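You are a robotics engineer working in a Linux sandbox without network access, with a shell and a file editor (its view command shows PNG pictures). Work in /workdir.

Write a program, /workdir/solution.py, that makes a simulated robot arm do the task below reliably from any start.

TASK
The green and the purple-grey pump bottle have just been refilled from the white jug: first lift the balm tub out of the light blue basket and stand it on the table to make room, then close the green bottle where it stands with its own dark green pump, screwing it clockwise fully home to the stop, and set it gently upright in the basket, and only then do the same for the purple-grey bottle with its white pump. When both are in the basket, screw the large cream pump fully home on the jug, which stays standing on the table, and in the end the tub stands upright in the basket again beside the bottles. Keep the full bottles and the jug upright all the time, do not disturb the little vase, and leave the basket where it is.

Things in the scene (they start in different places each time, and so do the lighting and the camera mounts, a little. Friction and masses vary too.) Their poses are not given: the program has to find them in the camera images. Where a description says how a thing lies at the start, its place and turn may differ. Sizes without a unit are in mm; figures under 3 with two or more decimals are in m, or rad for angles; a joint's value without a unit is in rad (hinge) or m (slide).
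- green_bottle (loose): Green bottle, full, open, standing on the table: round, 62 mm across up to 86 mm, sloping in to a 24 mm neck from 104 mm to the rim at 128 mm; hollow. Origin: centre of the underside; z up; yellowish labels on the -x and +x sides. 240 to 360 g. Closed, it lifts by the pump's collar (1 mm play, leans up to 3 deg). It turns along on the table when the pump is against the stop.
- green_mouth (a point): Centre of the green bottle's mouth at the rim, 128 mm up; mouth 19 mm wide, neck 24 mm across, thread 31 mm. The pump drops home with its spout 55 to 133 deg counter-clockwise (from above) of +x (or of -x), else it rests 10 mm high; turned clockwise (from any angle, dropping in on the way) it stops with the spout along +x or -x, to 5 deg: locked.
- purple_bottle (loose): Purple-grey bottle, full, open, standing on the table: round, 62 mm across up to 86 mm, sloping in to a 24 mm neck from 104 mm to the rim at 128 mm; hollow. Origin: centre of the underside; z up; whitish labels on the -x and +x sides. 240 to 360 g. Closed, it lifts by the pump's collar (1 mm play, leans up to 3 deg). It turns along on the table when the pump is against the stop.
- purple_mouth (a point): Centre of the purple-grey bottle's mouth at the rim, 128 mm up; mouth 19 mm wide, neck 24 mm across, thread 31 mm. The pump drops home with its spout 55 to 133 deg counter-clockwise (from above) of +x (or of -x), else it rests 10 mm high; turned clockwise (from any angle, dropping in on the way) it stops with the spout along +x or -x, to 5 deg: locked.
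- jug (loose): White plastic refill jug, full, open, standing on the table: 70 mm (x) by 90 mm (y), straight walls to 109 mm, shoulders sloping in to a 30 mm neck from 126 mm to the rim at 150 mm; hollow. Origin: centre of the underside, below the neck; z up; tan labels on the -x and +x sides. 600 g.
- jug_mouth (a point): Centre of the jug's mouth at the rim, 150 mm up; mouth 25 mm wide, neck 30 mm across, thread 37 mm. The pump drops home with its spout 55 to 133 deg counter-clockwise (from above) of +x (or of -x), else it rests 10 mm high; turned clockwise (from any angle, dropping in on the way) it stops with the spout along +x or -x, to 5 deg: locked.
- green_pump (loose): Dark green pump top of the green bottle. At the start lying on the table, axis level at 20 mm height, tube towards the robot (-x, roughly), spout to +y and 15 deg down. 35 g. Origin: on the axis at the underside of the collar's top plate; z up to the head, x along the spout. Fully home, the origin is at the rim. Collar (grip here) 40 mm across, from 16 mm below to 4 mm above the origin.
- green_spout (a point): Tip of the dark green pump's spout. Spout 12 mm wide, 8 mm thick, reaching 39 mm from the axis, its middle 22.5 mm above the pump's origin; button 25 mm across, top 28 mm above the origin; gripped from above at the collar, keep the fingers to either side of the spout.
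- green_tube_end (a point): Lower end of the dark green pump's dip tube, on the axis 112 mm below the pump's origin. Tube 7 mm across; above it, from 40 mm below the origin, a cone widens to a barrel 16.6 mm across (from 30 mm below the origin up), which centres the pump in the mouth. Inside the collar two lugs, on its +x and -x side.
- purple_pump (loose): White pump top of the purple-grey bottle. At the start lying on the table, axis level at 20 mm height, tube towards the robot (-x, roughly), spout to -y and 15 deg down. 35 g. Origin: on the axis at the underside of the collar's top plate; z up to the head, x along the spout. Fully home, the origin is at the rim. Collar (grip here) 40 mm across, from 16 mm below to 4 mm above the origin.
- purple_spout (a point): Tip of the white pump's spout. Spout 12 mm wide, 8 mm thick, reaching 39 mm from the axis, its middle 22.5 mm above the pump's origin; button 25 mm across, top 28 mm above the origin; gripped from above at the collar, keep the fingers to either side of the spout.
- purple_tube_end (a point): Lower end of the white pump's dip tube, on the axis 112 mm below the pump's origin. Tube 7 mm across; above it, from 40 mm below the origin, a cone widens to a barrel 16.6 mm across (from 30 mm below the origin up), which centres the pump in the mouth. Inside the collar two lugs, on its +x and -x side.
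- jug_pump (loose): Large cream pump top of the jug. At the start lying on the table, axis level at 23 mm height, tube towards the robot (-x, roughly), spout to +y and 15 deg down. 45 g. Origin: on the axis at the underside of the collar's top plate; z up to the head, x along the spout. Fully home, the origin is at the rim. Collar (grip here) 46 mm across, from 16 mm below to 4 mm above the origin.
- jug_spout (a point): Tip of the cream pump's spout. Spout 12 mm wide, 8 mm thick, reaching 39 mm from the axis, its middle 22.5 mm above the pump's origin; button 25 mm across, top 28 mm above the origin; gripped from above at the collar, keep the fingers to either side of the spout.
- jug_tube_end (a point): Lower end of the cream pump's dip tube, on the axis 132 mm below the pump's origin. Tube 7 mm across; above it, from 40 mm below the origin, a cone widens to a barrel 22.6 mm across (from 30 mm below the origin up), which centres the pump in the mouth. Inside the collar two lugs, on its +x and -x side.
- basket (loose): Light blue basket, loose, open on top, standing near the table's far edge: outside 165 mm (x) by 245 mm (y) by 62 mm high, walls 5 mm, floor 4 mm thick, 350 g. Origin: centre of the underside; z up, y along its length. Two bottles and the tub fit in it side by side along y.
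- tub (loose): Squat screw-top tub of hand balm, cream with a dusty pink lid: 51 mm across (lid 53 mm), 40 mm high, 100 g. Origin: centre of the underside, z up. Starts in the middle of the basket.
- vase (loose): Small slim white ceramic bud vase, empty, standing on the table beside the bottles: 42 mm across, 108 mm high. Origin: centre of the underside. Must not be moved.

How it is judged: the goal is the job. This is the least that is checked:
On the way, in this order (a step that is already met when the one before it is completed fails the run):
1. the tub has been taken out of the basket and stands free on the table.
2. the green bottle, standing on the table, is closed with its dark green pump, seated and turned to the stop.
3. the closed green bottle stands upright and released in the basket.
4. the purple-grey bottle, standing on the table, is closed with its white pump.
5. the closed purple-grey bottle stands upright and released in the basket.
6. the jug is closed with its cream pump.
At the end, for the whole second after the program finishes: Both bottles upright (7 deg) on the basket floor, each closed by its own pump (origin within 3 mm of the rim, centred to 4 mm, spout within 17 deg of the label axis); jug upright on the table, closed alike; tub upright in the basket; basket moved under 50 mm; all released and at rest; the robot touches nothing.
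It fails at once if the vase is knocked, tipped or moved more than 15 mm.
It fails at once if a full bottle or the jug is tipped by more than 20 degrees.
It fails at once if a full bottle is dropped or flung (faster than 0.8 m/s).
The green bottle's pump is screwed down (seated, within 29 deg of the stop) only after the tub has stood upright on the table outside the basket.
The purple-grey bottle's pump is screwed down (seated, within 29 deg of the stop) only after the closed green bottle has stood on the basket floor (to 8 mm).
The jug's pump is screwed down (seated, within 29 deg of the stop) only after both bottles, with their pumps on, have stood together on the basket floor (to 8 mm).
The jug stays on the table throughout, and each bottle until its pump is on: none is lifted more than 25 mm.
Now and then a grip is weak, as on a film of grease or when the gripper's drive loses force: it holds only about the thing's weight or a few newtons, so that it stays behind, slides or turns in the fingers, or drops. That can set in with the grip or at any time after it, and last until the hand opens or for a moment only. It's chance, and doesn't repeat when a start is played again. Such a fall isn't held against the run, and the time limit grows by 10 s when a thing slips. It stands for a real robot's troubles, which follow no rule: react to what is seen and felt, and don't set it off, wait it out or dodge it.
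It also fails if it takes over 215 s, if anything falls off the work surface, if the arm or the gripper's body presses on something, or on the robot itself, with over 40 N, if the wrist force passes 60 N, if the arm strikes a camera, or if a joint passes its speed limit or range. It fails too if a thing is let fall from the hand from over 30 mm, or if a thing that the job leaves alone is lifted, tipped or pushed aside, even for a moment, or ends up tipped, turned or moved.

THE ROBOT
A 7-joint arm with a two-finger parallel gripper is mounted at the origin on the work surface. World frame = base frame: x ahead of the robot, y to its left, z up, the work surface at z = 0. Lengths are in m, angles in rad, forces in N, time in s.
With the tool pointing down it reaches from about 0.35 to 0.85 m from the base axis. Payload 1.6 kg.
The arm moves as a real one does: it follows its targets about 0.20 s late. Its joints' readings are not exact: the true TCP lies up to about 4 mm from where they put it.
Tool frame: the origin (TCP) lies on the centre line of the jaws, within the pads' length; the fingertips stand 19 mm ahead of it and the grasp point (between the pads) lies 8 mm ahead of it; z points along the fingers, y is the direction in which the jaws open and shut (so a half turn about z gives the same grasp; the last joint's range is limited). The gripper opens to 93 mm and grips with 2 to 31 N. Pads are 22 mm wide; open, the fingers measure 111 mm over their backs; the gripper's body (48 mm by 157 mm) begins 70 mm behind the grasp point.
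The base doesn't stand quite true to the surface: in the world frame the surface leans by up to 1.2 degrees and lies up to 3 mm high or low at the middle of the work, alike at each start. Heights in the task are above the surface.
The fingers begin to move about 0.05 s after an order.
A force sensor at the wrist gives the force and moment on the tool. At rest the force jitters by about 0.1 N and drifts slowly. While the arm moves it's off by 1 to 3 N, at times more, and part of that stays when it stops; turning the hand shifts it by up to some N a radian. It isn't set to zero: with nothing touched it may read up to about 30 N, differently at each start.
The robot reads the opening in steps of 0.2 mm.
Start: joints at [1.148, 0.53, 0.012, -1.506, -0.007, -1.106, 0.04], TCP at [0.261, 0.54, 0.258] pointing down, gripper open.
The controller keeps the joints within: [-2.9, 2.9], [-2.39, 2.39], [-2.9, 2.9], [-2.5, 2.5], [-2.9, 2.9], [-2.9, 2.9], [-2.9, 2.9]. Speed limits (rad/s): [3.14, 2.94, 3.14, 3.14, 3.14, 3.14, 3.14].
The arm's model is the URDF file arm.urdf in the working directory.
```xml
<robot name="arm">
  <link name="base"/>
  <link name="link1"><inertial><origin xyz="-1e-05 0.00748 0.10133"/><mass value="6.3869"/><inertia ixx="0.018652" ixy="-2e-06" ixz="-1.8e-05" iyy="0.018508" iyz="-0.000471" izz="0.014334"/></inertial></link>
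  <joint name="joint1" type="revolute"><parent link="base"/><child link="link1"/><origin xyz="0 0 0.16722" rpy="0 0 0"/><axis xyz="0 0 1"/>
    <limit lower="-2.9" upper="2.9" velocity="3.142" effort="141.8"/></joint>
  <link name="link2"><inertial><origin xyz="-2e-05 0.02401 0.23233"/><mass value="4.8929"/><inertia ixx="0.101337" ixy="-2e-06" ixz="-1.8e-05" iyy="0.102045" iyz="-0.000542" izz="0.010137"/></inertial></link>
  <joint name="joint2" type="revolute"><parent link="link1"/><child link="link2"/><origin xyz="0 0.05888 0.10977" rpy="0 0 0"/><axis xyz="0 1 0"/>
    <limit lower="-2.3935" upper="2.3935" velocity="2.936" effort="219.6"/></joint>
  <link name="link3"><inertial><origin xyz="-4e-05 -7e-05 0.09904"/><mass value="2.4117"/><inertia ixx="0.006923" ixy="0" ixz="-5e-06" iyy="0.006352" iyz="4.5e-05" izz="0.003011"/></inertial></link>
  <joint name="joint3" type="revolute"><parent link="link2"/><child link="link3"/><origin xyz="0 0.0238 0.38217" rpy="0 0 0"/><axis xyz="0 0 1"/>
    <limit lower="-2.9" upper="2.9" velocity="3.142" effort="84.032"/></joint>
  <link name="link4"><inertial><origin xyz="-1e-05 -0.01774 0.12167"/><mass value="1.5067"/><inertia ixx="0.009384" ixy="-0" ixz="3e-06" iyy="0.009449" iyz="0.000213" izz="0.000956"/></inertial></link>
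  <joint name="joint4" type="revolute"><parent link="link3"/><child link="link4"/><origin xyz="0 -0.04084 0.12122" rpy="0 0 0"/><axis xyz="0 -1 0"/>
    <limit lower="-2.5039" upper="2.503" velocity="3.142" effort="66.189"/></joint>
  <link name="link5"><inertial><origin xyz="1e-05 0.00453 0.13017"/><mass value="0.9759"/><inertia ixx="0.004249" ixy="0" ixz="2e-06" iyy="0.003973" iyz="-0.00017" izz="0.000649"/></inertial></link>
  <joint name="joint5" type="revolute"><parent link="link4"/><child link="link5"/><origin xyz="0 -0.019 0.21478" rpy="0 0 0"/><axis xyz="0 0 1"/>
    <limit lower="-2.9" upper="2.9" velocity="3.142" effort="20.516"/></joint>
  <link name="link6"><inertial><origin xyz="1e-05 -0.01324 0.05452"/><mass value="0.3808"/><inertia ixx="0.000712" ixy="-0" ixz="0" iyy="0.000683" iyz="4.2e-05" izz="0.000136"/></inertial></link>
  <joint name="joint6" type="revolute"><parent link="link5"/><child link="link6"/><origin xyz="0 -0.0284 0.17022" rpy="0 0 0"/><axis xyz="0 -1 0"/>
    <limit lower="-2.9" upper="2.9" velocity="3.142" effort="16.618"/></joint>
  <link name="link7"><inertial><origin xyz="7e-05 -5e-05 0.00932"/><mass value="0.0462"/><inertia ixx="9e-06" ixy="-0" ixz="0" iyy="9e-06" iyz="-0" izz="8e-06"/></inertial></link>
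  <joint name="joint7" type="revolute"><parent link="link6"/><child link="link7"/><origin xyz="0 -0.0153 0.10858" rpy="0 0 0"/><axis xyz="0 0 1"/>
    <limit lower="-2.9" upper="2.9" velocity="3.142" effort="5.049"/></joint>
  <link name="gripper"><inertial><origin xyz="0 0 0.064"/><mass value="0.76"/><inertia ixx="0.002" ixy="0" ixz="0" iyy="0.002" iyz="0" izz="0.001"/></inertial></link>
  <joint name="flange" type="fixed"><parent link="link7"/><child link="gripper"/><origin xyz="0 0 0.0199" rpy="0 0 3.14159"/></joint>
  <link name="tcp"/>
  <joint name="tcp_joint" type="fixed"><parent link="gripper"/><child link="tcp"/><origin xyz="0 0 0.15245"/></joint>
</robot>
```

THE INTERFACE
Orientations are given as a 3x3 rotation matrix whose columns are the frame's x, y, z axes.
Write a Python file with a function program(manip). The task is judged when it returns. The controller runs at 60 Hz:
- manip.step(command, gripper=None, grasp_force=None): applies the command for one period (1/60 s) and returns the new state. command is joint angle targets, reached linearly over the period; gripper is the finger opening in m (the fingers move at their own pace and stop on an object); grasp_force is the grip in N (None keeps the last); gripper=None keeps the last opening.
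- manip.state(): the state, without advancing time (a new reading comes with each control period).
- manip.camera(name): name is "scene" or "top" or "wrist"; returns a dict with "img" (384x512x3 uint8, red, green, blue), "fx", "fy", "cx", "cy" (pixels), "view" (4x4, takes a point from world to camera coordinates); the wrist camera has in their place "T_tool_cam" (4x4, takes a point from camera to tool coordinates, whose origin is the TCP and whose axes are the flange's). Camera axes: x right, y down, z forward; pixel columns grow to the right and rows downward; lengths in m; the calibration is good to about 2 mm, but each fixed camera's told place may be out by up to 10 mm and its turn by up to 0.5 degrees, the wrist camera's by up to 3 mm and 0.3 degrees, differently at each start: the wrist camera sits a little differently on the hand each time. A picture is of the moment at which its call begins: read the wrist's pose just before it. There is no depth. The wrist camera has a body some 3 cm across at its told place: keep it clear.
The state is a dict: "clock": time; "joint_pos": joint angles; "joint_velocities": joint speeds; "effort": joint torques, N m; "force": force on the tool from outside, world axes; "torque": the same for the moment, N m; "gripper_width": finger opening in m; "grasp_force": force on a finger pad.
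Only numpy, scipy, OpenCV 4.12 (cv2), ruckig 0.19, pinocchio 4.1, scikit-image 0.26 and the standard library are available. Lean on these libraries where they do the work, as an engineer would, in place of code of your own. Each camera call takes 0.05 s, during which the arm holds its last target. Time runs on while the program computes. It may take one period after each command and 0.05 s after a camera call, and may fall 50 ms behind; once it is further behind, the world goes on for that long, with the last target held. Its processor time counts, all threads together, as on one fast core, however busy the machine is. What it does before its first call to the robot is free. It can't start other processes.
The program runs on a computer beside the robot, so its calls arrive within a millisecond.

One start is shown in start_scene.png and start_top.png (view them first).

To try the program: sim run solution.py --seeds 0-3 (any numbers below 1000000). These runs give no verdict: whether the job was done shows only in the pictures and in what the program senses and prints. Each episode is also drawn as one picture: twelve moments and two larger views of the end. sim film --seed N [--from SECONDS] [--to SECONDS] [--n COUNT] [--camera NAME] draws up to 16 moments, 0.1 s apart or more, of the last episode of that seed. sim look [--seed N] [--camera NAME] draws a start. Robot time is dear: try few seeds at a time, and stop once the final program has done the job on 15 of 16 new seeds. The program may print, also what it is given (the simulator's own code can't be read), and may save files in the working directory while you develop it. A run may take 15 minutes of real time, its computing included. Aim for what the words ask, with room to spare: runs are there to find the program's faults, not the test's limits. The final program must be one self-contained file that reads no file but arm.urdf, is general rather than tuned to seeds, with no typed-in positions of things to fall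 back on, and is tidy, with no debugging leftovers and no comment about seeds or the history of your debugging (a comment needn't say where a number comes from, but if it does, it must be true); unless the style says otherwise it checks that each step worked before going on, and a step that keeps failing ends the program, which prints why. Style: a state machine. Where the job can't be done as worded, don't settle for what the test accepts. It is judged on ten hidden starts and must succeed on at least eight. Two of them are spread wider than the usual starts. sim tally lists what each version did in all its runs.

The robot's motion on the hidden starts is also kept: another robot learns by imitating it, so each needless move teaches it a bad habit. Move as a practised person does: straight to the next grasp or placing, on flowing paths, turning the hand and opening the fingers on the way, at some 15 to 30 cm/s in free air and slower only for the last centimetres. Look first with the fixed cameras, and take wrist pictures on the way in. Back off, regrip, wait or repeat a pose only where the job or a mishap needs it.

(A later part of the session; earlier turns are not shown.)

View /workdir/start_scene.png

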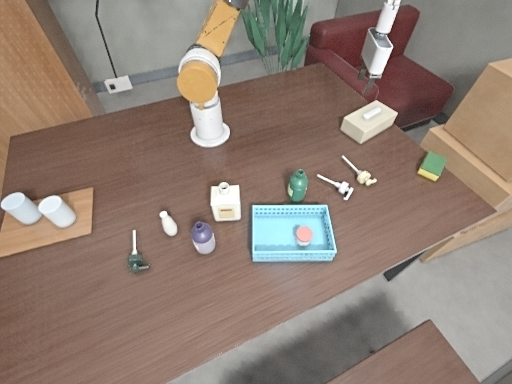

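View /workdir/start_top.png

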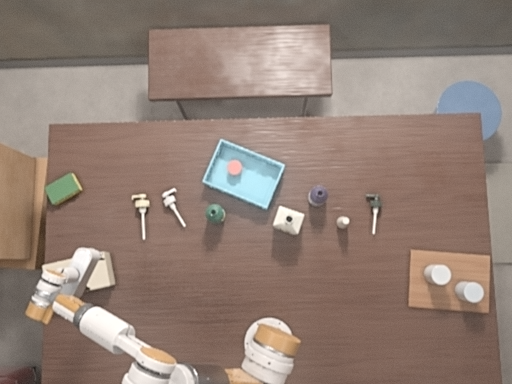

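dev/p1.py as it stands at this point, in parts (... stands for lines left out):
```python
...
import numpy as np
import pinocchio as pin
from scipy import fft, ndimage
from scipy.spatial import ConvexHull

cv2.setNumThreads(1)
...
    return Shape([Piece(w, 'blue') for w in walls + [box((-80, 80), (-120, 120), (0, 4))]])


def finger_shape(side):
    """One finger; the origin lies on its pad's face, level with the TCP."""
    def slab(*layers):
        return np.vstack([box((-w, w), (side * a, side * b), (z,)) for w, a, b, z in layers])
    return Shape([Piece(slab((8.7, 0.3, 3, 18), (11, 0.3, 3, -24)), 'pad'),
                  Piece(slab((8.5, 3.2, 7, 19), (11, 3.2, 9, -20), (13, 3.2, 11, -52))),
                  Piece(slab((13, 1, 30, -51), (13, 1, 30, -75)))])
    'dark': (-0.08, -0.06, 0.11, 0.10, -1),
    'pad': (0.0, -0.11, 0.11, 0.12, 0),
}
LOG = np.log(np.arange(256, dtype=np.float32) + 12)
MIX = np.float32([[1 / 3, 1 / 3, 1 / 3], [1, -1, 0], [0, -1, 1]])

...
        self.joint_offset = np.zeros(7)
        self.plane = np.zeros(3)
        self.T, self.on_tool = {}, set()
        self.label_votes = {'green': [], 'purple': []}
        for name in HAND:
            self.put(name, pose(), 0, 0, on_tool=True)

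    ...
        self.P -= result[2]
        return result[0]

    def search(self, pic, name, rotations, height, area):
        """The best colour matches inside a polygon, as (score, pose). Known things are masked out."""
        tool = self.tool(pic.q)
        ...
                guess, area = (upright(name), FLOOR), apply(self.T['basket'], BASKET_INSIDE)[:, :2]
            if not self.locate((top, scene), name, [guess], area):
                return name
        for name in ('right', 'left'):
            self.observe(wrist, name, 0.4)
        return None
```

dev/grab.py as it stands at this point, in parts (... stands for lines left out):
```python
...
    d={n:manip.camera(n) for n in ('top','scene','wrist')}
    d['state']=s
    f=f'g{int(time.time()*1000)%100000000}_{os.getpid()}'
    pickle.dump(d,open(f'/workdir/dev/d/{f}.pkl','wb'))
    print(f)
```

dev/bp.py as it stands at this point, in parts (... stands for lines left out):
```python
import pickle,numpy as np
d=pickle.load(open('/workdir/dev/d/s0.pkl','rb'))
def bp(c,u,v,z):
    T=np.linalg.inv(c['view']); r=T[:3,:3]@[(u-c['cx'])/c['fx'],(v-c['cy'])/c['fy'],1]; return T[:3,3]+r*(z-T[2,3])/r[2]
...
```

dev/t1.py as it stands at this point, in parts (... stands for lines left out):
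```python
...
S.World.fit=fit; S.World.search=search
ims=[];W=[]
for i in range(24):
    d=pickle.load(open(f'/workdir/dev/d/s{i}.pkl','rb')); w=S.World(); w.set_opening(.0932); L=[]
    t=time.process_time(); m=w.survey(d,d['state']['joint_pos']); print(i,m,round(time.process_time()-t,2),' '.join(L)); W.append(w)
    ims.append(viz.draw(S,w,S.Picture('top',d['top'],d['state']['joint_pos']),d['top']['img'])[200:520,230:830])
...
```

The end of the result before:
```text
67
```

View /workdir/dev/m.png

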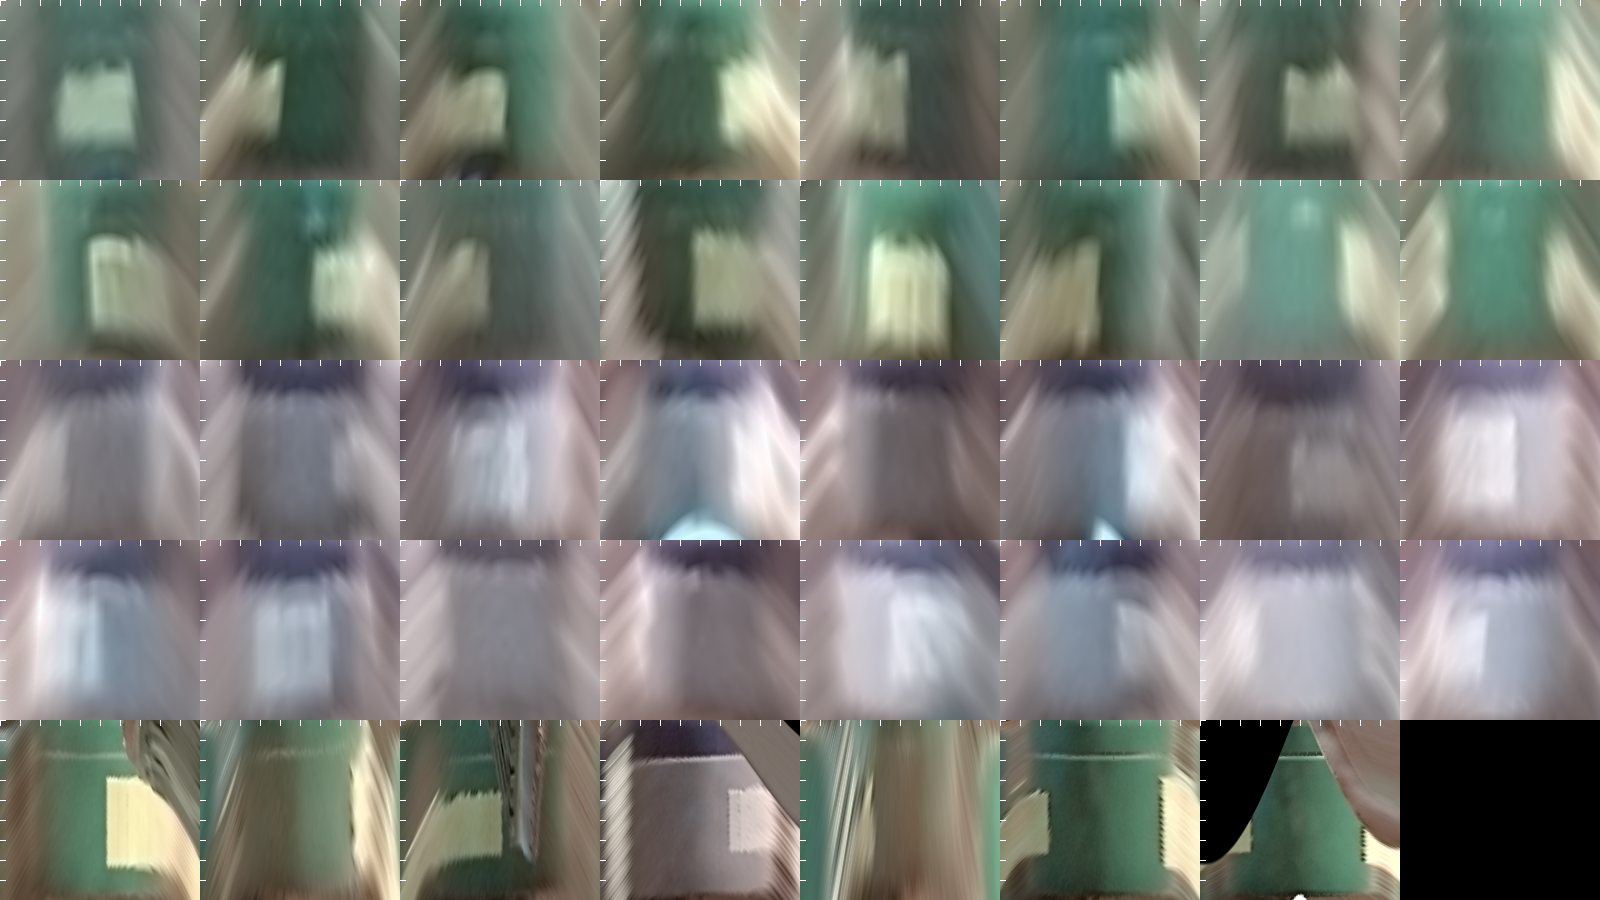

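```bash
cd /workdir; python3 - <<'E'
s=open('dev/p1.py').read()
s=s.replace("        self.label_votes = {'green': [], 'purple': []}\n","        self.label_votes = {name: np.zeros(len(LABEL_AXES)) for name in LABEL_CONTRAST}\n")
s=s.replace('''LOG = np.log(''','''LABEL_CONTRAST = {'green': 0.35, 'purple': 0.11}
LABEL_AXES = np.arange(0, 180, 2) * DEG
LOG = np.log(''')
s=s.replace('''    def search(self''','''    def read_label(self, pic, name):
        """Vote for a bottle's label axis: a label is lighter than the wall above and below it."""
        tool = self.tool(pic.q)
        camera = self.where(pic.name, tool)
        T, eye = self.T[name], camera[:3, 3]
        angles = heading(eye - T[:3, 3]) + np.arange(-70, 71, 3) * DEG
        out = np.c_[np.cos(angles), np.sin(angles), 0 * angles]
        heights = np.array([9, 30, 36, 42, 48, 65]) * MM
        points = (T[:3, 3] + 31 * MM * out + heights[:, None, None] * T[:3, 2]).reshape(-1, 3)
        pixels, depth = pic.project(camera, points), pic.depth(camera, points)
        hit = self.cast(eye, pic.rays(camera, pixels), {n: self.where(n, tool) for n in self.things()})[0]
        seen = (pic.contains(pixels) & (hit > depth - 5 * MM)).reshape(len(heights), -1)
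        light = pic.sample(pixels.reshape(len(heights), -1, 2))[..., 0]
        wall = np.where(seen[0], np.maximum(light[0], light[-1]), light[-1])
        evidence = np.clip((light[1:-1].mean(0) - wall) / LABEL_CONTRAST[name], 0, 1) - 0.4
        sight = eye - points.reshape(len(heights), -1, 3)[2]
        distance = np.linalg.norm(sight, axis=1)
        pixels_per_mm = pic.focal[0] * MM / distance * (sight * out).sum(1) / distance
        weight = seen[1:].all(0) * np.clip(pixels_per_mm - 0.06, 0, 0.5)
        on_label = np.clip((35 * DEG - np.abs(wrap(angles - LABEL_AXES[:, None], np.pi))) / (4 * DEG), -1, 1)
        self.label_votes[name] += on_label @ (weight * evidence)

    def label_axis(self, name):
        if name in self.label_votes:
            return LABEL_AXES[self.label_votes[name].argmax()]
        return heading(self.T[name][:3, 0])

    def search(self''')
s=s.replace("        for name in ('right', 'left'):\n","        for name in self.label_votes:\n            self.read_label(scene, name)\n        for name in ('right', 'left'):\n")
s=s.replace("slab((8.7, 0.3, 3, 18), (11, 0.3, 3, -24)), 'pad')","slab((8.7, 0.3, 3, 18), (11, 0.3, 3, -24)) + PAD_SHIFT, 'pad')").replace("def finger_shape","PAD_SHIFT = np.array([-0.6, -0.2, -1.9]) * MM\n\n\ndef finger_shape")
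s=s.replace("from scipy.spatial import ConvexHull","from scipy.spatial import ConvexHull").replace("import os\n","import os\nfrom collections import Counter, deque\n")
open('dev/p1.py','w').write(s)
E
cat > dev/p2.py <<'E'


# --------------------------------------------------------------------- arm

class Mishap(Exception):
    """A step did not work; the state machine decides what comes next."""


class Slip(Mishap):
    pass


class Contact(Mishap):
    pass


GRASP_POINT = 8 * MM
FREE_SPEED, TURN_SPEED, JOINT_SPEED = 0.28, 1.7, 1.9
LAG_TICKS = 12
LOWER = np.array([-2.8, -2.2, -2.8, -2.43, -2.8, -2.15, -2.82])
UPPER = np.array([2.8, 2.2, 2.8, -0.3, 2.8, 2.15, 2.82])


def hand_points():
    """Points on the hand's body, the wrist camera and the wrist, in the tool frame."""
    xs, ys = np.linspace(-24, 24, 5), np.linspace(-78.5, 78.5, 14)
    body = [box(xs, ys, (-62,)), box(xs[::4], ys, (-76, -92, -115, -145)), box(xs[1:4], ys[::13], (-76, -92, -115))]
    camera = box((50, 67, 84), (-35, -18, -1), (-150, -133, -116))
    wrist = lathe([(36, -170), (38, -200), (45, -235), (60, -265), (60, -300)], 10)
    return np.vstack(body + [camera, wrist])


def grip_pose(point, R):
    return pose(point - GRASP_POINT * R[:, 2], R)


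class Arm:
    def __init__(self, manip, world):
        self.manip, self.world, self.kin = manip, world, world.kin
        self.body = hand_points()
        self.state = manip.state()
        self.q = np.array(self.state['joint_pos'])
        self.opening = self.finger_target = self.state['gripper_width']
        self.grip_force, self.grip_width, self.grip_dipped = 20.0, None, False
        self.forces = deque(maxlen=60)
        self.torques = deque(maxlen=60)

    # ---- stepping and sensing

    def step(self, q=None):
        if q is not None:
            self.q = q
        self.finger_target += np.clip(self.opening - self.finger_target, -0.12 * DT, 0.15 * DT)
        self.state = self.manip.step(self.q, self.finger_target, self.grip_force)
        self.forces.append(np.array(self.state['force']))
        self.torques.append(np.array(self.state['torque']))
        if self.grip_width and self.state['grasp_force'] < 0.6 * self.grip_force:
            self.grip_dipped = True

    def wait(self, seconds):
        for _ in range(round(seconds / DT)):
            self.step()

    def tool(self):
        return self.world.tool(np.array(self.state['joint_pos']))

    def force(self, ticks=3, ago=0):
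        return np.mean(list(self.forces)[::-1][min(ago, len(self.forces) - 1):][:ticks], axis=0)

    def torque(self, ticks=3):
        return np.mean(list(self.torques)[-ticks:], axis=0)

    def picture(self, name='wrist'):
        state = self.manip.state()
        self.world.set_opening(state['gripper_width'])
        return Picture(name, self.manip.camera(name), np.array(state['joint_pos']))

    def close(self, width, force):
        """Close the fingers on a thing of the given width."""
        self.opening, self.grip_force = 0.0, force
        widths = []
        for _ in range(60):
            self.step()
            widths.append(self.state['gripper_width'])
            if self.finger_target < widths[-1] - 8 * MM and len(widths) > 5 and np.ptp(widths[-5:]) < 0.3 * MM:
                break
        if abs(widths[-1] - width) > 4 * MM:
            self.open(width + 16 * MM)
            raise Mishap(f'the fingers closed to {widths[-1] / MM:.0f} mm, not {width / MM:.0f} mm')
        self.grip_width, self.grip_dipped = widths[-1], False

    def open(self, opening):
        self.opening, self.finger_target, self.grip_width = opening, self.state['gripper_width'], None
        for _ in range(40):
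            self.step()
            if self.state['gripper_width'] > opening - 5 * MM:
                break

    def grip_changed(self):
        return self.grip_width is not None and abs(self.state['gripper_width'] - self.grip_width) > 3 * MM

    # ---- kinematics; joint angles are as read, and joint 3 stays where it is

    def solve(self, T, q, offset, rounds=12, damping=1e-5):
        q = q.copy()
        for _ in range(rounds):
            now = self.kin.tool(q + offset)
            error = np.concatenate([T[:3, 3] - now[:3, 3], 0.3 * pin.log3(T[:3, :3] @ now[:3, :3].T)])
            if error @ error < 1e-10:
                break
            J = self.kin.jacobian(q + offset)
            J[3:] *= 0.3
            J[:, 2] = 0
            dq = np.linalg.solve(J.T @ J + damping * np.eye(7), J.T @ error)
            q += dq * min(1, 0.3 / (np.abs(dq).max() + 1e-9))
        return q

    def reach(self, T, q):
        """Joint angles near q for a tool pose, or None."""
        q = self.solve(T, q, self.world.joint_offset)
        fine = np.abs(self.world.tool(q) - T).max() < 1e-3 and (q > LOWER).all() and (q < UPPER).all()
        return q if fine else None

    def postures(self, T):
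        """Rough elbow-up joint angles for a tool pose, one for each way the wrist can bend."""
        upper, fore = 0.5034, 0.385
        wrist = T[:3, 3] - 0.281 * T[:3, 2] - 0.277 * Z
        cosine = (wrist @ wrist - upper ** 2 - fore ** 2) / (2 * upper * fore)
        if abs(cosine) > 1:
            return []
        bend, base = np.arccos(cosine), heading(wrist)
        shoulder = np.arctan2(np.hypot(*wrist[:2]), wrist[2]) - np.arctan2(fore * np.sin(bend), upper + fore * cosine)
        R = (rot(Z, base) @ rot(Y, shoulder + bend)).T @ T[:3, :3] @ rot(Z, np.pi)
        a, b, c = heading(R[:, 2]), np.arccos(np.clip(R[2, 2], -1, 1)), np.arctan2(R[2, 1], -R[2, 0])
        both = [np.array([base, shoulder, self.q[2], -bend, wrap(a + flip), sign * b, wrap(c + flip)])
                for flip, sign in ((0, -1), (np.pi, 1))]
        return [q for q in both if (q > LOWER).all() and (q < UPPER).all() and abs(q[5]) > 0.3]

    # ---- planning

    def clearance(self, tools, opening, ignore=()):
        """Least distance of the hand and its load from the things, and from the table, at each pose."""
        world = self.world
        parts = [self.body, world.shapes['left'].skin - Y * opening / 2, world.shapes['right'].skin + Y * opening / 2]
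        things = [n for n in world.things() if n not in HAND]
        parts += [apply(world.T[n], world.shapes[n].skin) for n in things if n in world.on_tool]
        tools = np.asarray(tools)
        points = np.vstack(parts) @ tools[:, :3, :3].transpose(0, 2, 1) + tools[:, None, :3, 3]
        heights = points[..., 2] - (points[..., :2] - (0.55, 0)) @ world.plane[:2] - world.plane[2]
        which = np.nonzero(heights < 0.22)
        points = points[which]
        least = np.full(len(tools), Shape.REACH)
        for name in things:
            if name not in world.on_tool and name not in ignore:
                shape, T = world.shapes[name], world.T[name]
                offset = points - apply(T, shape.centre)
                near = np.einsum('ij,ij->i', offset, offset) < (shape.radius + 0.025) ** 2
                if near.any():
                    np.minimum.at(least, which[0][near], shape.distance((points[near] - T[:3, 3]) @ T[:3, :3]))
        return least, heights.min(1)

    def choose(self, options, rises, want, ignore=(), turn_room=0.0):
        """The best of several goals (tool pose, opening, cost, key), as (joint angles, opening, key).

        Each is tested at the given heights above it, for reach and for `want` of clearance.
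        """
        ranked = []
        for T, opening, cost, key in options:
            for q in self.postures(T):
                travel = np.abs(q - self.q) @ (1, 0.5, 0, 0.3, 0.5, 0.3, 0.3) + 0.2 * abs(q[4])
                if q[6] + turn_room < UPPER[6] and (q[5] < 0 or T[2, 2] > -0.85):
                    ranked.append((cost + travel, q, T, opening, key))
        best = (np.inf, None)
        for cost, q, T, opening, key in sorted(ranked, key=lambda r: r[0]):
            if cost > best[0]:
                break
            gap = self.clearance([shifted(T, Z * h) for h in (0, *rises)], opening, ignore)[0].min()
            cost += 8 * (max(0, want - gap) / want) ** 2
            if cost < best[0] and gap > 0:
                q = self.reach(T, q)
                if q is not None and self.reach(shifted(T, Z * rises[-1]), q) is not None:
                    best = (cost, (q, opening, key))
        if best[1] is None:
            raise Mishap('no pose is in reach and free of other things')
        return best[1]

    def straight(self, q, legs):
        """Knots and their durations along (offset from the tool's pose at q, speed) legs."""
        T, knots, times, last = self.world.tool(q), [q], [], np.zeros(3)
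        for offset, speed in legs:
            length = np.linalg.norm(offset - last)
            count = int(length / 0.02) + 1
            for share in np.arange(1, count + 1) / count:
                target = shifted(T, last + share * (offset - last))
                knots.append(self.solve(target, knots[-1], self.world.joint_offset, 5, 1e-4))
                times.append(max(length / count / speed, np.abs(knots[-1] - knots[-2]).max() / JOINT_SPEED, 1e-3))
            last = offset
        return knots, times

    def transit(self, qa, qb, corners):
        """Knots and durations through the corner points, the hand turning evenly on the way."""
        along = np.r_[0, np.cumsum(np.linalg.norm(np.diff(corners, axis=0), axis=1) + 1e-6)]
        count = int(max(along[-1] / 0.035, np.abs(qb - qa).max() / 0.2)) + 2
        knots, times, last = [qa], [], self.world.tool(qa)
        for share in np.arange(1, count + 1) / count:
            q = qa + share * (qb - qa)
            T = self.world.tool(q)
            T[:3, 3] = [np.interp(share * along[-1], along, c) for c in corners.T]
            q = self.solve(T, q, self.world.joint_offset, 4, 4e-4)
            T = self.world.tool(q)
            times.append(max(np.linalg.norm(T[:3, 3] - last[:3, 3]) / FREE_SPEED,
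                             np.linalg.norm(pin.log3(T[:3, :3] @ last[:3, :3].T)) / TURN_SPEED,
                             np.abs(q - knots[-1]).max() / JOINT_SPEED, 1e-3))
            knots.append(q)
            last = T
        return knots, times

    @staticmethod
    def smooth(knots, times, width=27):
        """One joint target a period, with starts, stops and corners rounded."""
        clock = np.r_[0, np.cumsum(times)]
        ticks = np.arange(-width + 1, clock[-1] / DT + width) * DT
        window = np.hanning(width + 2)[1:-1]
        return np.column_stack([np.convolve(np.interp(ticks, clock, j), window / window.sum(), 'valid')
                                for j in np.transpose(knots)])

    def plan(self, q_goal, opening, leave, arrive, margin=14 * MM):
        """The shortest clear path: straight legs off the start, an arc, straight legs to the goal."""
        out, out_times = self.straight(self.q, leave)
        into, into_times = self.straight(q_goal, arrive)
        a, b = (self.world.tool(q)[:3, 3] for q in (out[-1], into[-1]))
        across = np.cross(Z, b - a) / (np.linalg.norm((b - a)[:2]) + 1e-6)
        routes = [np.array([a, b])]
        for height in np.arange(min(a[2], b[2]) + 0.03, 0.4, 0.035):
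            for inset, aside in ((0.25, 0), (0, 0), (0.25, 0.07), (0.25, -0.07), (0.2, 0.14), (0.2, -0.14)):
                vias = np.array([a + s * (b - a) + aside * across for s in (inset, 1 - inset)])
                vias[:, 2] = np.maximum(vias[:, 2], height)
                routes.append(np.vstack([a, vias, b]))
        costs = [np.linalg.norm(np.diff(r, axis=0), axis=1).sum() + 0.5 * r[:, 2].max() for r in routes]
        best = (np.inf, None, 0)
        for i in np.argsort(costs):
            if costs[i] > best[0]:
                break
            rough = [self.world.tool(out[-1] + s * (into[-1] - out[-1])) for s in np.linspace(0, 1, 14)]
            along = np.r_[0, np.cumsum(np.linalg.norm(np.diff(routes[i], axis=0), axis=1) + 1e-6)]
            for T, s in zip(rough, np.linspace(0, along[-1], 14)):
                T[:3, 3] = [np.interp(s, along, c) for c in routes[i].T]
            if self.clearance(rough[1:-1], opening)[0].min() < 2 * MM:
                continue
            knots, times = self.transit(out[-1], into[-1], routes[i])
            path = self.smooth(out + knots[1:] + into[-2::-1], out_times + times + into_times[::-1])
            if (path < LOWER - 0.05).any() or (path > UPPER + 0.05).any():
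                continue
            first = int(sum(out_times) / DT) + 10
            tools = [self.world.tool(q) for q in path[first:first + int(sum(times) / DT) + 9:3]]
            gaps = np.minimum(*self.clearance(tools, opening))
            cost = costs[i] + 0.1 * ((np.maximum(margin - gaps, 0) / margin * 2) ** 2).sum()
            if cost < best[0]:
                best = (cost, path, gaps.min())
        if best[1] is None or best[2] < 1 * MM:
            raise Mishap('no clear path')
        return best[1]

    # ---- moving

    def follow(self, path, goal=None, look=None, marks=(), guard=None):
        """Run a path. At each mark (distance still to go) look, and bend the path to goal()."""
        tools = np.array([self.kin.tool(q) for q in path])
        to_go = np.r_[np.cumsum(np.linalg.norm(np.diff(tools[::-1, :3, 3], axis=0), axis=1))[::-1], 0]
        marks = deque(sorted(marks, reverse=True))
        while len(marks) > 1 and marks[1] > to_go[0]:
            marks.popleft()
        wanted, eased, bend = np.zeros((3, 6))
        drift, at, rate, last_look, problem = np.zeros(7), 0.0, 1.0, -LAG_TICKS, None
        trail = deque([0] * LAG_TICKS, maxlen=LAG_TICKS)
        end = len(path) - 1
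        while at < end or np.abs(wanted - bend).max() > 0.2 * MM:
            pending = np.linalg.norm((wanted - bend) * np.repeat([1, 0.1], 3))
            pace = 0 if problem else 1 / (1 + (pending / (3 * MM + 0.05 * to_go[int(at)])) ** 2)
            rate += np.clip(pace - rate, -0.07, 0.05)
            if problem and rate <= 0:
                break
            at = min(at + rate, end)
            eased += 0.22 * (wanted - eased)
            bend += 0.22 * (eased - bend)
            i = min(int(at), end - 1)
            q = path[i] + (at - i) * (path[i + 1] - path[i])
            if bend.any():
                drift = self.solve(self.kin.tool(q) @ nudged(pose(), bend), q + drift, 0, 1, 4e-4) - q
            self.step(q + drift)
            trail.append(int(at))
            self.watch(guard, to_go[trail[0]])
            if not problem and self.grip_changed():
                problem = Slip('the grip changed its width')
            if not problem and marks and to_go[trail[0]] <= marks[0] and at - last_look >= LAG_TICKS:
                marks.popleft()
                last_look = at
                try:
                    look()
                    target = self.kin.tool(self.solve(goal(), path[-1], self.world.joint_offset))
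                    change = inverse(tools[-1]) @ target
                    twist = np.r_[change[:3, 3], pin.log3(change[:3, :3])]
                    if np.linalg.norm(twist[:3]) > 0.04 or np.linalg.norm(twist[3:]) > 12 * DEG:
                        raise Mishap('the goal has moved')
                    wanted = twist
                except Mishap as mishap:
                    problem = mishap
        target = self.kin.tool(self.q)
        for _ in range(30):
            if np.abs(self.kin.tool(np.array(self.state['joint_pos'])) - target)[:3].max() < 1 * MM:
                break
            self.step()
            self.watch(guard, to_go[int(at)])
        if problem:
            raise problem

    def watch(self, guard, to_go):
        """Stop where the arm is on a bump, or when the guard says so."""
        if np.linalg.norm(self.force() - self.force(12, ago=15)) > 14 or (guard and guard(to_go)):
            self.q = np.array(self.state['joint_pos'])
            self.wait(0.15)
            raise Contact('the hand met something')

    def slide(self, legs, guard=None):
        self.follow(self.smooth(*self.straight(self.q, legs), width=15), guard=guard)

    def pressing(self, limit, within):
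        """A guard for an upward push over the last `within` of a path."""
        rest = []

        def guard(to_go):
            if to_go > within:
                return False
            if not rest:
                rest.append(self.force(12, ago=2)[2])
            return self.force()[2] - rest[0] > limit
        return guard

    def turn(self, centre, axis, legs, guard=None):
        """Turn clockwise about an axis along (angle from the start, speed) legs."""
        T, knots, times, last = self.world.tool(self.q), [self.q], [], 0
        for angle, speed in legs:
            for a in np.linspace(last, angle, 8)[1:]:
                target = pose(centre, rot(axis, -a)) @ shifted(T, -centre)
                knots.append(self.solve(target, knots[-1], self.world.joint_offset))
                times.append(max((angle - last) / 7 / speed, 1e-3))
            last = angle
        self.follow(self.smooth(knots, times, width=15), guard=guard)
E
cat > dev/p3.py <<'E'


# --------------------------------------------------------------------- job

TUB_WIDTH, TUB_GRIP_HEIGHT = 53 * MM, 28 * MM
COLLAR_MIDDLE = -6 * MM
SLOTS = {'green': -72 * MM, 'purple': 4 * MM, 'tub': 78 * MM}
DOWN = rot(X, np.pi)
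YAWS = np.arange(0, 360, 12) * DEG
MAX_TRIES = 5


class Job:
    """Each state is a method that returns the next state; None ends the program."""

    def __init__(self, manip):
        self.world = World()
        self.arm = Arm(manip, self.world)
        self.to_close = ['green', 'purple', 'jug']
        self.handled = set()
        self.leave = []
        self.slot_side = 1
        self.tries = Counter()

    def run(self):
        state = self.survey
        while state:
            try:
                state = state()
            except Mishap as mishap:
                key = (state.__name__, len(self.to_close))
                self.tries[key] += 1
                print(f"{self.arm.state['clock']:.1f} s, {state.__name__} ({self.subject}): {mishap}")
                if self.tries[key] >= MAX_TRIES:
                    print(f'Giving up: {state.__name__} failed {MAX_TRIES} times.')
                    return
                state = self.recover

    @property
    def vessel(self):
        return self.to_close[0]

    @property
    def pump(self):
        return self.vessel + '_pump'

    # ---- helpers

    def held(self):
        return [n for n in self.world.things() if n in self.world.on_tool and n not in HAND]

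    def look(self, *first):
        """Take a wrist picture and refine the named things, then whatever else is in view."""
        world, pic = self.world, self.arm.picture()
        self.check_load(pic)
        rest = [n for n in world.things() if n not in world.on_tool and n not in first]
        for name in (*first, *rest):
            if name in first:
                world.loosen(name, 0.4 * MM)
            if world.observe(pic, name):
                if name in world.label_votes and name not in self.handled:
                    world.read_label(pic, name)

    def check_load(self, pic):
        for name in self.held():
            self.world.loosen(name, (0.5 * MM, 0.1 * MM, 0.5 * MM), (0.3 * DEG, 1 * DEG, 0.3 * DEG))
            self.world.observe(pic, name)

    def move(self, q, opening, goal, arrive, watch, marks, guard=None):
        """Leave the last place, cross over and arrive along straight legs, looking at `watch`."""
        arm = self.arm
        path = arm.plan(q, opening, self.leave, arrive)
        self.leave = [(Z * 0.03, 0.12)]
        empty = arm.grip_width is None

        def look():
            if empty:
                arm.opening = opening
            self.look(*watch)
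        arm.follow(path, goal, look, marks, guard)

    def take(self, name):
        """The fingers have centred the thing; from now on it moves with the tool."""
        T = inverse(self.arm.tool()) @ self.world.T[name]
        T[1, 3] -= apply(T, Z * COLLAR_MIDDLE)[1]
        self.world.put(name, T, (1 * MM, 0.5 * MM, 1 * MM), 1.5 * DEG, on_tool=True)

    def set_down(self, name, height):
        T = self.arm.tool() @ self.world.T[name]
        self.world.rest(name, T, 1.5 * MM, 3 * DEG, height)

    def slot(self, name):
        return apply(self.world.T['basket'], np.array([0, self.slot_side * SLOTS[name], FLOOR]))

    def lower_onto(self, name, point, options, weight, watch, rise):
        """Carry the held thing to `point` and lower it until its weight is taken."""
        arm, world = self.arm, self.world

        def tool_for(R, depth=0.0):
            return pose(point() - R @ world.T[name][:3, 3] - Z * depth, R)
        q, opening, R = arm.choose([(tool_for(R, -8 * MM), opening, cost, R) for R, opening, cost in options],
                                   (0.03, 0.06, rise), 10 * MM)
        arrive = [(Z * 6 * MM, 0.012), (Z * 18 * MM, 0.05), (Z * rise, 0.2)]
        try:
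            self.move(arm.solve(tool_for(R, 4 * MM), q, world.joint_offset), arm.grip_width, lambda: tool_for(R, 4 * MM),
                      arrive, watch, (0.3, 0.16, 0.07), arm.pressing(weight, 10 * MM))
        except Contact:
            if (arm.tool() @ world.T[name])[2, 3] > point()[2] + 7 * MM:
                raise
        return opening

    # ---- states

    def survey(self):
        self.subject = 'scene'
        arm = self.arm
        self.world.set_opening(arm.state['gripper_width'])
        missing = self.world.survey({n: arm.manip.camera(n) for n in World.CAMERAS}, arm.q)
        if missing:
            print(f'Giving up: the {missing} was not found.')
            return None
        arm.step()
        # The bottles are carried higher, where the reach is shorter: they get the nearer end.
        basket = self.world.T['basket']
        outward = basket[:2, 1] @ basket[:2, 3]
        nearer_green = basket[:3, 1] @ (basket[:3, 3] - self.world.T['green'][:3, 3])
        self.slot_side = np.sign(outward + 0.5 * nearer_green) or 1
        return self.grip_tub

    def grip_tub(self):
        self.subject = 'tub'
        arm, world = self.arm, self.world

        def grasp(yaw):
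            return grip_pose(apply(world.T['tub'], Z * TUB_GRIP_HEIGHT), world.level_frame(yaw) @ DOWN)
        options = [(grasp(yaw), TUB_WIDTH + 20 * MM, 0, yaw) for yaw in YAWS]
        q, opening, yaw = arm.choose(options, (0.03, 0.06), 14 * MM, ignore=('tub',))
        self.move(q, opening, lambda: grasp(yaw), [(Z * 12 * MM, 0.07), (Z * 0.06, 0.18)], ('basket', 'tub'),
                  (0.42, 0.28, 0.16, 0.07))
        arm.close(TUB_WIDTH, 18)
        self.take('tub')
        self.leave = [(Z * 15 * MM, 0.1), (Z * (0.085 if self.to_close else 0.04), 0.22)]
        return self.stand_tub

    def parking_spot(self):
        """A bare place on the table near the tub, out of the way of the later grasps."""
        world = self.world
        here = self.arm.tool()[:3, 3]
        spots = np.array([(r * np.cos(a), r * np.sin(a), 0) for r in np.arange(0.39, 0.76, 0.02)
                          for a in np.arange(-44, 45, 2) * DEG])
        room = np.full(len(spots), np.inf)
        for name in world.things():
            if name not in world.on_tool:
                points = apply(world.T[name], world.shapes[name].skin[::3])
                if name in COLLAR:
                    points = np.vstack([points, apply(world.T[name], Z * np.array([[0.06], [0.11]]))])
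                extra = {'vase': 0.03, 'basket': -0.02}.get(name, 0)
                room = np.minimum(room, cdist(spots[:, :2], points[:, :2]).min(1) - extra)
        cost = (2 * np.linalg.norm(spots - here, axis=1) + np.linalg.norm(spots - world.T[self.pump][:3, 3], axis=1)
                + 30 * np.maximum(0.08 - room, 0) + 30 * np.maximum(spots[:, 0] - world.T['basket'][0, 3], 0))
        return spots[cost.argmin()]

    def stand_tub(self):
        self.subject = 'tub'
        arm, world = self.arm, self.world
        options = [(world.level_frame(yaw) @ DOWN, TUB_WIDTH + 14 * MM, 0) for yaw in YAWS]
        if self.to_close:
            spot = self.parking_spot()
            opening = self.lower_onto('tub', lambda: spot + Z * world.ground(spot), options, 2, (), 0.05)
        else:
            opening = self.lower_onto('tub', lambda: self.slot('tub'), options, 2, ('basket',), 0.09)
        self.set_down('tub', 0 if self.to_close else FLOOR)
        arm.open(opening)
        self.leave = [(Z * 0.045, 0.18)]
        return self.pick_pump if self.to_close else self.finish

    def pick_pump(self):
        self.subject = pump = self.pump
        arm, world = self.arm, self.world

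        def grasp(slant, roll):
            T = world.T[pump]
            axis = T[:3, 2]
            side = np.cross(world.up(), axis)
            side /= np.linalg.norm(side)
            frame = np.column_stack([axis, side, np.cross(axis, side)])
            point = apply(T, Z * COLLAR_MIDDLE) + frame[:, 2] * (0.5 * MM + 20 * MM * abs(roll))
            return grip_pose(point, frame @ rot(X, roll) @ rot(Y, slant) @ DOWN)
        options = [(grasp(slant, roll), COLLAR[pump] + gap, 2.5 * abs(slant - 42 * DEG) + 8 * abs(roll) + narrow,
                    (slant, roll))
                   for slant in np.array([50, 42, 36, 30, 24, 18, 10, 0]) * DEG for roll in (0, 0.15, -0.15)
                   for gap, narrow in ((18 * MM, 0), (11 * MM, 0.8))]
        q, opening, key = arm.choose(options, (0.025, 0.05, 0.08), 8 * MM, ignore=(pump,))
        self.move(q, opening, lambda: grasp(*key), [(Z * 10 * MM, 0.05), (Z * 35 * MM, 0.1), (Z * 0.08, 0.18)],
                  (pump,), (0.3, 0.17, 0.095, 0.05), arm.pressing(6, 12 * MM))
        arm.close(COLLAR[pump], 22)
        self.take(pump)
        self.leave = [(Z * 15 * MM, 0.1), (Z * 0.08, 0.24)]
        return self.insert_pump

    def mouth(self):
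        return apply(self.world.T[self.vessel], Z * RIM[self.vessel])

    def insert_pump(self):
        self.subject = pump = self.pump
        arm, world, vessel, tube = self.arm, self.world, self.vessel, TUBE[self.pump]

        def seated(spout):
            return pose(self.mouth() + Z * 1 * MM, world.level_frame(spout)) @ inverse(world.T[pump])
        options = []
        for spout in np.arange(0, 360, 8) * DEG:
            off_gate = abs(wrap(spout - world.label_axis(vessel) - 90 * DEG, np.pi))
            options.append((seated(spout), arm.grip_width + 16 * MM, np.interp(off_gate / DEG, (10, 24, 34), (0, 0.6, 3)), spout))
        q, opening, spout = arm.choose(options, (0.03, 0.06, tube + 0.04), 12 * MM, ignore=(vessel,))
        heights = ((14 * MM, 0.03), (45 * MM, 0.08), (tube - 10 * MM, 0.15), (tube + 14 * MM, 0.045), (tube + 0.04, 0.1))
        legs = [(world.up() * h, speed) for h, speed in heights]
        try:
            self.move(q, arm.grip_width, lambda: seated(spout), legs, (vessel,),
                      (0.9, tube + 0.3, tube + 0.16, tube + 0.085, tube + 0.045, tube + 0.022), arm.pressing(4, tube + 10 * MM))
        except Contact:
            if (arm.tool() @ world.T[pump])[2, 3] > self.mouth()[2] + 14 * MM:
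                raise
        T = arm.tool() @ world.T[pump]
        height = 10 * MM if T[2, 3] - self.mouth()[2] > 6 * MM else 0
        world.put(pump, pose(self.mouth() + Z * height, world.level_frame(heading(T[:3, 0]))),
                  (1.5 * MM, 1.5 * MM, 3 * MM), (1 * DEG, 1 * DEG, 3 * DEG))
        world.loosen(vessel, (1 * MM, 1 * MM, 0))
        arm.open(opening)
        self.leave = [(-arm.tool()[:3, 2] * 0.05, 0.16)]
        return self.grip_collar

    def to_stop(self):
        """The clockwise turn that takes the seated pump to its stop."""
        world = self.world
        return (heading(world.where(self.pump, self.arm.tool())[:3, 0]) - world.label_axis(self.vessel) + 25 * DEG) % np.pi - 25 * DEG

    def grip_collar(self):
        self.subject = pump = self.pump
        arm, world = self.arm, self.world

        def grasp(flip):
            T = world.T[pump]
            return grip_pose(apply(T, Z * COLLAR_MIDDLE), world.level_frame(heading(T[:3, 0]) + flip) @ DOWN)
        options = [(grasp(flip), COLLAR[pump] + 18 * MM, 0, flip) for flip in (0, np.pi)]
        q, opening, flip = arm.choose(options, (0.025, 0.055), 8 * MM, ignore=(pump, self.vessel),
                                      turn_room=min(self.to_stop() + 30 * DEG, 140 * DEG))
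        self.move(q, opening, lambda: grasp(flip), [(Z * 12 * MM, 0.06), (Z * 0.055, 0.11)], (pump, self.vessel),
                  (0.09, 0.055, 0.03), arm.pressing(6, 40 * MM))
        arm.close(COLLAR[pump], 28)
        self.take(pump)
        return self.screw

    def screw(self):
        self.subject = pump = self.pump
        arm, world, vessel = self.arm, self.world, self.vessel
        T = arm.tool() @ world.T[pump]
        angle = self.to_stop()
        print('screw', vessel, 'height', (T[:3, 3] - self.mouth()) * 1000, 'angle', angle / DEG, arm.state['clock'])
        self.handled.add(vessel)
        total = min(angle + 22 * DEG, UPPER[6] - arm.q[6])
        arm.turn(T[:3, 3], world.up(), [(angle - 20 * DEG, 1.5), (total, 0.6)])
        if vessel == 'jug':
            world.put(pump, arm.tool() @ world.T[pump], 1.5 * MM, 2 * DEG)
            world.T[vessel] = pose(world.T[vessel][:3, 3], world.level_frame(heading(world.T[pump][:3, 0])))
            world.loosen(vessel, (2 * MM, 2 * MM, 0), (0, 0, 5 * DEG))
            arm.open(COLLAR[pump] + 18 * MM)
            self.leave = [(Z * 0.06, 0.18)]
            self.to_close.pop(0)
            return self.grip_tub
        world.put(vessel, world.T[pump] @ pose(-Z * (RIM[vessel] + 0.5 * MM)), 1 * MM, 1 * DEG, on_tool=True)
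        self.leave = [(Z * 10 * MM, 0.07), (Z * 0.04, 0.18)]
        return self.stow_bottle

    def stow_bottle(self):
        self.subject = bottle = self.vessel
        arm, world, pump = self.arm, self.world, self.pump
        free_end = self.slot_side * world.T['basket'][:3, 1]
        options = []
        for yaw in YAWS:
            R = world.level_frame(yaw) @ DOWN
            in_the_way = (R @ world.T[pump][:3, 0]) @ free_end > 0.6
            options.append((R, COLLAR[pump] + 14 * MM, 2.0 * in_the_way))
        opening = self.lower_onto(bottle, lambda: self.slot(bottle), options, 2.2, ('basket',), 0.088)
        self.set_down(bottle, FLOOR)
        world.put(pump, arm.tool() @ world.T[pump], 1.5 * MM, 2 * DEG)
        arm.open(opening)
        self.leave = [(Z * 0.06, 0.18)]
        self.to_close.pop(0)
        return self.pick_pump

    def recover(self):
        return None

    def finish(self):
        self.arm.slide([(Z * 0.15, 0.22)])
        print(f"Done after {self.arm.state['clock']:.1f} s.")
        return None


def program(manip):
    Job(manip).run()
E
sed -i 's/^from scipy.spatial import ConvexHull/from scipy.spatial import ConvexHull\nfrom scipy.spatial.distance import cdist/' dev/p1.py
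cat > dev/tail.py <<'E'


# ---- development recorder
import pickle, time, traceback
_program = program
def program(manip):
    np.set_printoptions(precision=1, suppress=True, linewidth=170)
    R = dict(steps=[], pics=[], fits=[], notes=[])
    class M:
        def state(s): return manip.state()
        def step(s, q, g=None, f=None):
            st = manip.step(q, g, f); R['steps'].append((np.array(q), g, st)); return st
        def camera(s, n):
            st = manip.state(); c = manip.camera(n); R['pics'].append([n, st, c, J.world.snapshot(), None]); return c
    J = Job(M())
    ob = World.observe
    def observe(w, pic, name, *a, **k):
        r = ob(w, pic, name, *a, **k); R['fits'].append((len(R['pics']) - 1, pic.name, name, r)); R['pics'][-1][4] = w.snapshot(); return r
    World.observe = observe
    for n in dir(Job):
        if n in ('survey grip_tub stand_tub pick_pump insert_pump grip_collar screw stow_bottle recover finish find').split():
            def mk(n, f):
                def g():
                    R['notes'].append((J.arm.state['clock'], n, J.to_close[:1], {k: (v.argmax() * 2) for k, v in J.world.label_votes.items()})); return f()
                g.__name__ = n
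                return g
            setattr(J, n, mk(n, getattr(J, n)))
    try:
        J.run()
    except Exception:
        traceback.print_exc(file=__import__('sys').stdout)
    World.observe = ob
    print(' '.join(f'{n}@{t:.1f}' for t, n, *_ in R['notes']))
    f = f'r{int(time.time()*1000)%100000000}_{os.getpid()}'
    pickle.dump(R, open(f'/workdir/dev/d/{f}.pkl', 'wb')); print('REC', f)
E
cat > dev/build.sh <<'E'
cd /workdir; cat dev/p1.py dev/p2.py dev/p3.py > solution.py; cat solution.py dev/tail.py > dev/rec.py; cp solution.py dev/sol.py
E
cat > dev/run.sh <<'E'
cd /workdir; sh dev/build.sh; sim run dev/rec.py --seeds $1 > dev/last.log; grep -v REC dev/last.log
python3 - <<'P'
import re,os
for blk in re.split(r'\n(?=seed \d+:)',open('/workdir/dev/last.log').read()):
    m=re.match(r'seed (\d+):',blk); f=re.search(r'REC (\S+)',blk)
    if m and f: os.rename(f'/workdir/dev/d/{f[1]}.pkl',f'/workdir/dev/d/run{m[1]}.pkl')
P
E
cat > dev/dry.py <<'E'
# kinematic dry run on the recorded first pictures: no later vision, no contacts
import sys,pickle,time,numpy as np; sys.path.insert(0,'/workdir/dev')
import sol as S
np.set_printoptions(precision=2,suppress=True,linewidth=170)
sh=S.make_shapes(); S.make_shapes=lambda:sh
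class F:
    def __init__(s,d): s.d=d; s.q=d['state']['joint_pos'].copy(); s.w=.093; s.t=0; s.Q=[]; s.block=0; s.cpu=time.process_time(); s.stall=[]
    def state(s): return dict(clock=s.t,joint_pos=s.q,force=np.zeros(3),torque=np.zeros(3),gripper_width=s.w,grasp_force=30)
    def camera(s,n): s.t+=.05; return s.d[n]
    def step(s,q,g,f):
        c=time.process_time()-s.cpu
        if c>.066: s.stall.append(round(c,2)); s.t+=c
        s.Q.append(q); s.q=s.q+.15*(s.Q[max(0,len(s.Q)-6)]-s.q); s.t+=1/60; s.w=max(g,s.block if s.J.arm.opening==0 else 0); s.cpu=time.process_time(); return s.state()
oc=S.Arm.close
def close(a,w,f): a.manip.block=w; oc(a,w,f)
S.Arm.close=close; S.Job.look=lambda *a:None
if hasattr(S.Job,'DRY'): pass
och=S.Arm.choose
def choose(a,o,r,want,ignore=(),**k):
    q,op,key=och(a,o,r,want,ignore,**k); T=[x[0] for x in o if x[3] is key][0]; g=a.clearance([S.shifted(T,S.Z*h) for h in (0,*r)],op,ignore)[0].min()
    L.append((f'a{key[0]/S.DEG:.0f}r{key[1]*57:.0f}' if isinstance(key,tuple) else '')+f'[{g*1000:.0f}]'); return q,op,key
S.Arm.choose=choose
exec(open('/workdir/dev/drypatch.py').read())
for i in eval(sys.argv[1]):
    f=F(pickle.load(open(f'/workdir/dev/d/s{i}.pkl','rb'))); L=[]; f.J=S.Job(f); f.J.run(); Q=np.array(f.Q); P=np.array([f.J.world.tool(q)[:3,3] for q in Q])
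    print(i,' '.join(L),'vmax',(abs(np.diff(Q,axis=0)).max()*60).round(2),'zmax',P[:,2].max().round(2),'len',np.linalg.norm(np.diff(P,axis=0),axis=1).sum().round(1),'stall',f.stall)
E
echo "S.print=lambda *a:(print(*a) if a[0]!='screw' else None)" > dev/drypatch.py
sh dev/build.sh; OMP_NUM_THREADS=1 python3 dev/dry.py 'range(24)'
```

```text
Done after 59.8 s.
0 [17] [14] a42r0[29] [36] [36] [8] a42r0[36] [36] [32] [8] a30r9[3] [36] [36] [18] [8] vmax 1.9 zmax 0.31 len 6.2 stall [0.65, 0.07, 0.16]
Done after 64.9 s.
1 [17] [36] a36r0[9] [36] [36] [8] a42r0[36] [36] [36] [8] a42r0[36] [36] [36] [36] [8] vmax 1.9 zmax 0.32 len 6.9 stall [0.55, 0.07, 0.08]
Done after 60.5 s.
2 [17] [30] a42r0[24] [36] [36] [8] a30r0[7] [36] [36] [8] a42r0[36] [36] [36] [28] [8] vmax 1.9 zmax 0.32 len 6.7 stall [0.6, 0.13, 0.07, 0.09]
Done after 60.6 s.
3 [17] [30] a42r0[16] [30] [36] [8] a42r0[36] [21] [36] [8] a42r0[36] [36] [36] [20] [8] vmax 1.9 zmax 0.32 len 6.5 stall [0.54, 0.07]
Done after 60.7 s.
4 [17] [21] a30r0[16] [36] [36] [8] a42r0[36] [36] [36] [8] a42r0[36] [36] [36] [36] [8] vmax 1.9 zmax 0.31 len 6.7 stall [0.55]
Done after 63.0 s.
5 [17] [17] a30r0[7] [36] [36] [8] a42r0[36] [36] [36] [8] a42r0[36] [36] [36] [36] [8] vmax 1.9 zmax 0.32 len 6.6 stall [0.56]
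Done after 63.4 s.
6 [17] [36] a42r0[22] [36] [36] [8] a36r0[36] [36] [36] [8] a42r0[36] [36] [36] [16] [8] vmax 1.9 zmax 0.31 len 6.7 stall [0.55, 0.13]
Done after 62.8 s.
7 [17] [11] a42r0[32] [36] [36] [8] a0r0[13] [36] [36] [8] a42r0[36] [36] [36] [22] [8] vmax 1.9 zmax 0.32 len 6.5 stall [0.59, 0.08, 0.13]
Done after 59.3 s.
8 [17] [36] a42r0[36] [24] [36] [8] a42r0[36] [36] [36] [8] a42r0[36] [36] [36] [36] [8] vmax 1.9 zmax 0.31 len 6.6 stall [0.51]
Done after 63.1 s.
9 [17] [31] a42r0[36] [36] [36] [8] a42r0[36] [36] [36] [8] a42r0[36] [36] [36] [26] [8] vmax 1.9 zmax 0.32 len 6.7 stall [0.49]
Done after 60.5 s.
10 [17] [29] a42r0[36] [36] [36] [8] a42r0[36] [36] [36] [8] a42r0[36] [36] [36] [36] [8] vmax 1.9 zmax 0.31 len 7.1 stall [0.54, 0.07]
Done after 59.8 s.
11 [17] [28] a36r0[36] [36] [36] [8] a42r0[36] [36] [36] [8] a42r0[36] [36] [36] [36] [8] vmax 1.9 zmax 0.31 len 6.7 stall [0.52]
51.3 s, grip_tub (tub): no pose is in reach and free of other things
12 [17] [23] a42r0[36] [36] [36] [8] a24r0[12] [36] [36] [8] a42r0[36] [36] [36] vmax 1.9 zmax 0.31 len 5.2 stall [0.56]
Done after 58.3 s.
13 [15] [36] a42r0[33] [36] [36] [8] a42r0[33] [36] [36] [8] a42r0[36] [36] [36] [36] [8] vmax 1.9 zmax 0.31 len 6.6 stall [0.49]
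Done after 64.5 s.
14 [17] [36] a10r0[20] [36] [33] [8] a42r0[33] [36] [36] [8] a42r0[36] [36] [36] [36] [8] vmax 1.9 zmax 0.31 len 7.3 stall [0.56]
Done after 60.7 s.
15 [13] [33] a42r0[36] [36] [36] [8] a30r0[7] [36] [36] [8] a42r0[36] [36] [36] [36] [8] vmax 1.9 zmax 0.32 len 6.3 stall [0.58, 0.07]
Done after 60.4 s.
16 [17] [24] a42r0[19] [36] [36] [8] a42r0[10] [35] [36] [8] a42r0[20] [36] [36] [14] [8] vmax 1.9 zmax 0.32 len 6.4 stall [0.51, 0.1]
4.5 s, stand_tub (tub): no pose is in reach and free of other things
17 [17] vmax 0.6 zmax 0.26 len 0.8 stall [0.56]
Done after 61.2 s.
18 [17] [24] a42r0[36] [36] [36] [8] a36r0[36] [36] [36] [8] a42r0[36] [36] [36] [28] [8] vmax 1.9 zmax 0.32 len 6.3 stall [0.51]
Done after 60.2 s.
19 [17] [28] a42r0[36] [36] [36] [8] a42r0[36] [36] [36] [8] a42r0[36] [36] [36] [24] [8] vmax 1.9 zmax 0.31 len 6.6 stall [0.54]
Done after 61.3 s.
20 [17] [10] a42r0[35] [36] [36] [8] a42r0[36] [21] [36] [8] a42r0[36] [36] [36] [36] [8] vmax 1.9 zmax 0.32 len 6.8 stall [0.56, 0.07, 0.09]
Done after 61.8 s.
21 [17] [33] a42r0[32] [12] [36] [8] a42r0[36] [36] [36] [8] a42r0[36] [36] [36] [36] [8] vmax 1.9 zmax 0.32 len 7.2 stall [0.56, 0.1, 0.07]
Done after 62.0 s.
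22 [17] [22] a42r0[26] [36] [36] [8] a42r0[30] [36] [36] [8] a42r0[36] [36] [36] [19] [8] vmax 4.67 zmax 0.31 len 6.9 stall [0.54]
Done after 61.2 s.
23 [17] [27] a42r0[19] [36] [36] [8] a36r0[9] [36] [36] [8] a42r0[36] [36] [36] [36] [8] vmax 1.9 zmax 0.31 len 6.3 stall [0.5]
```

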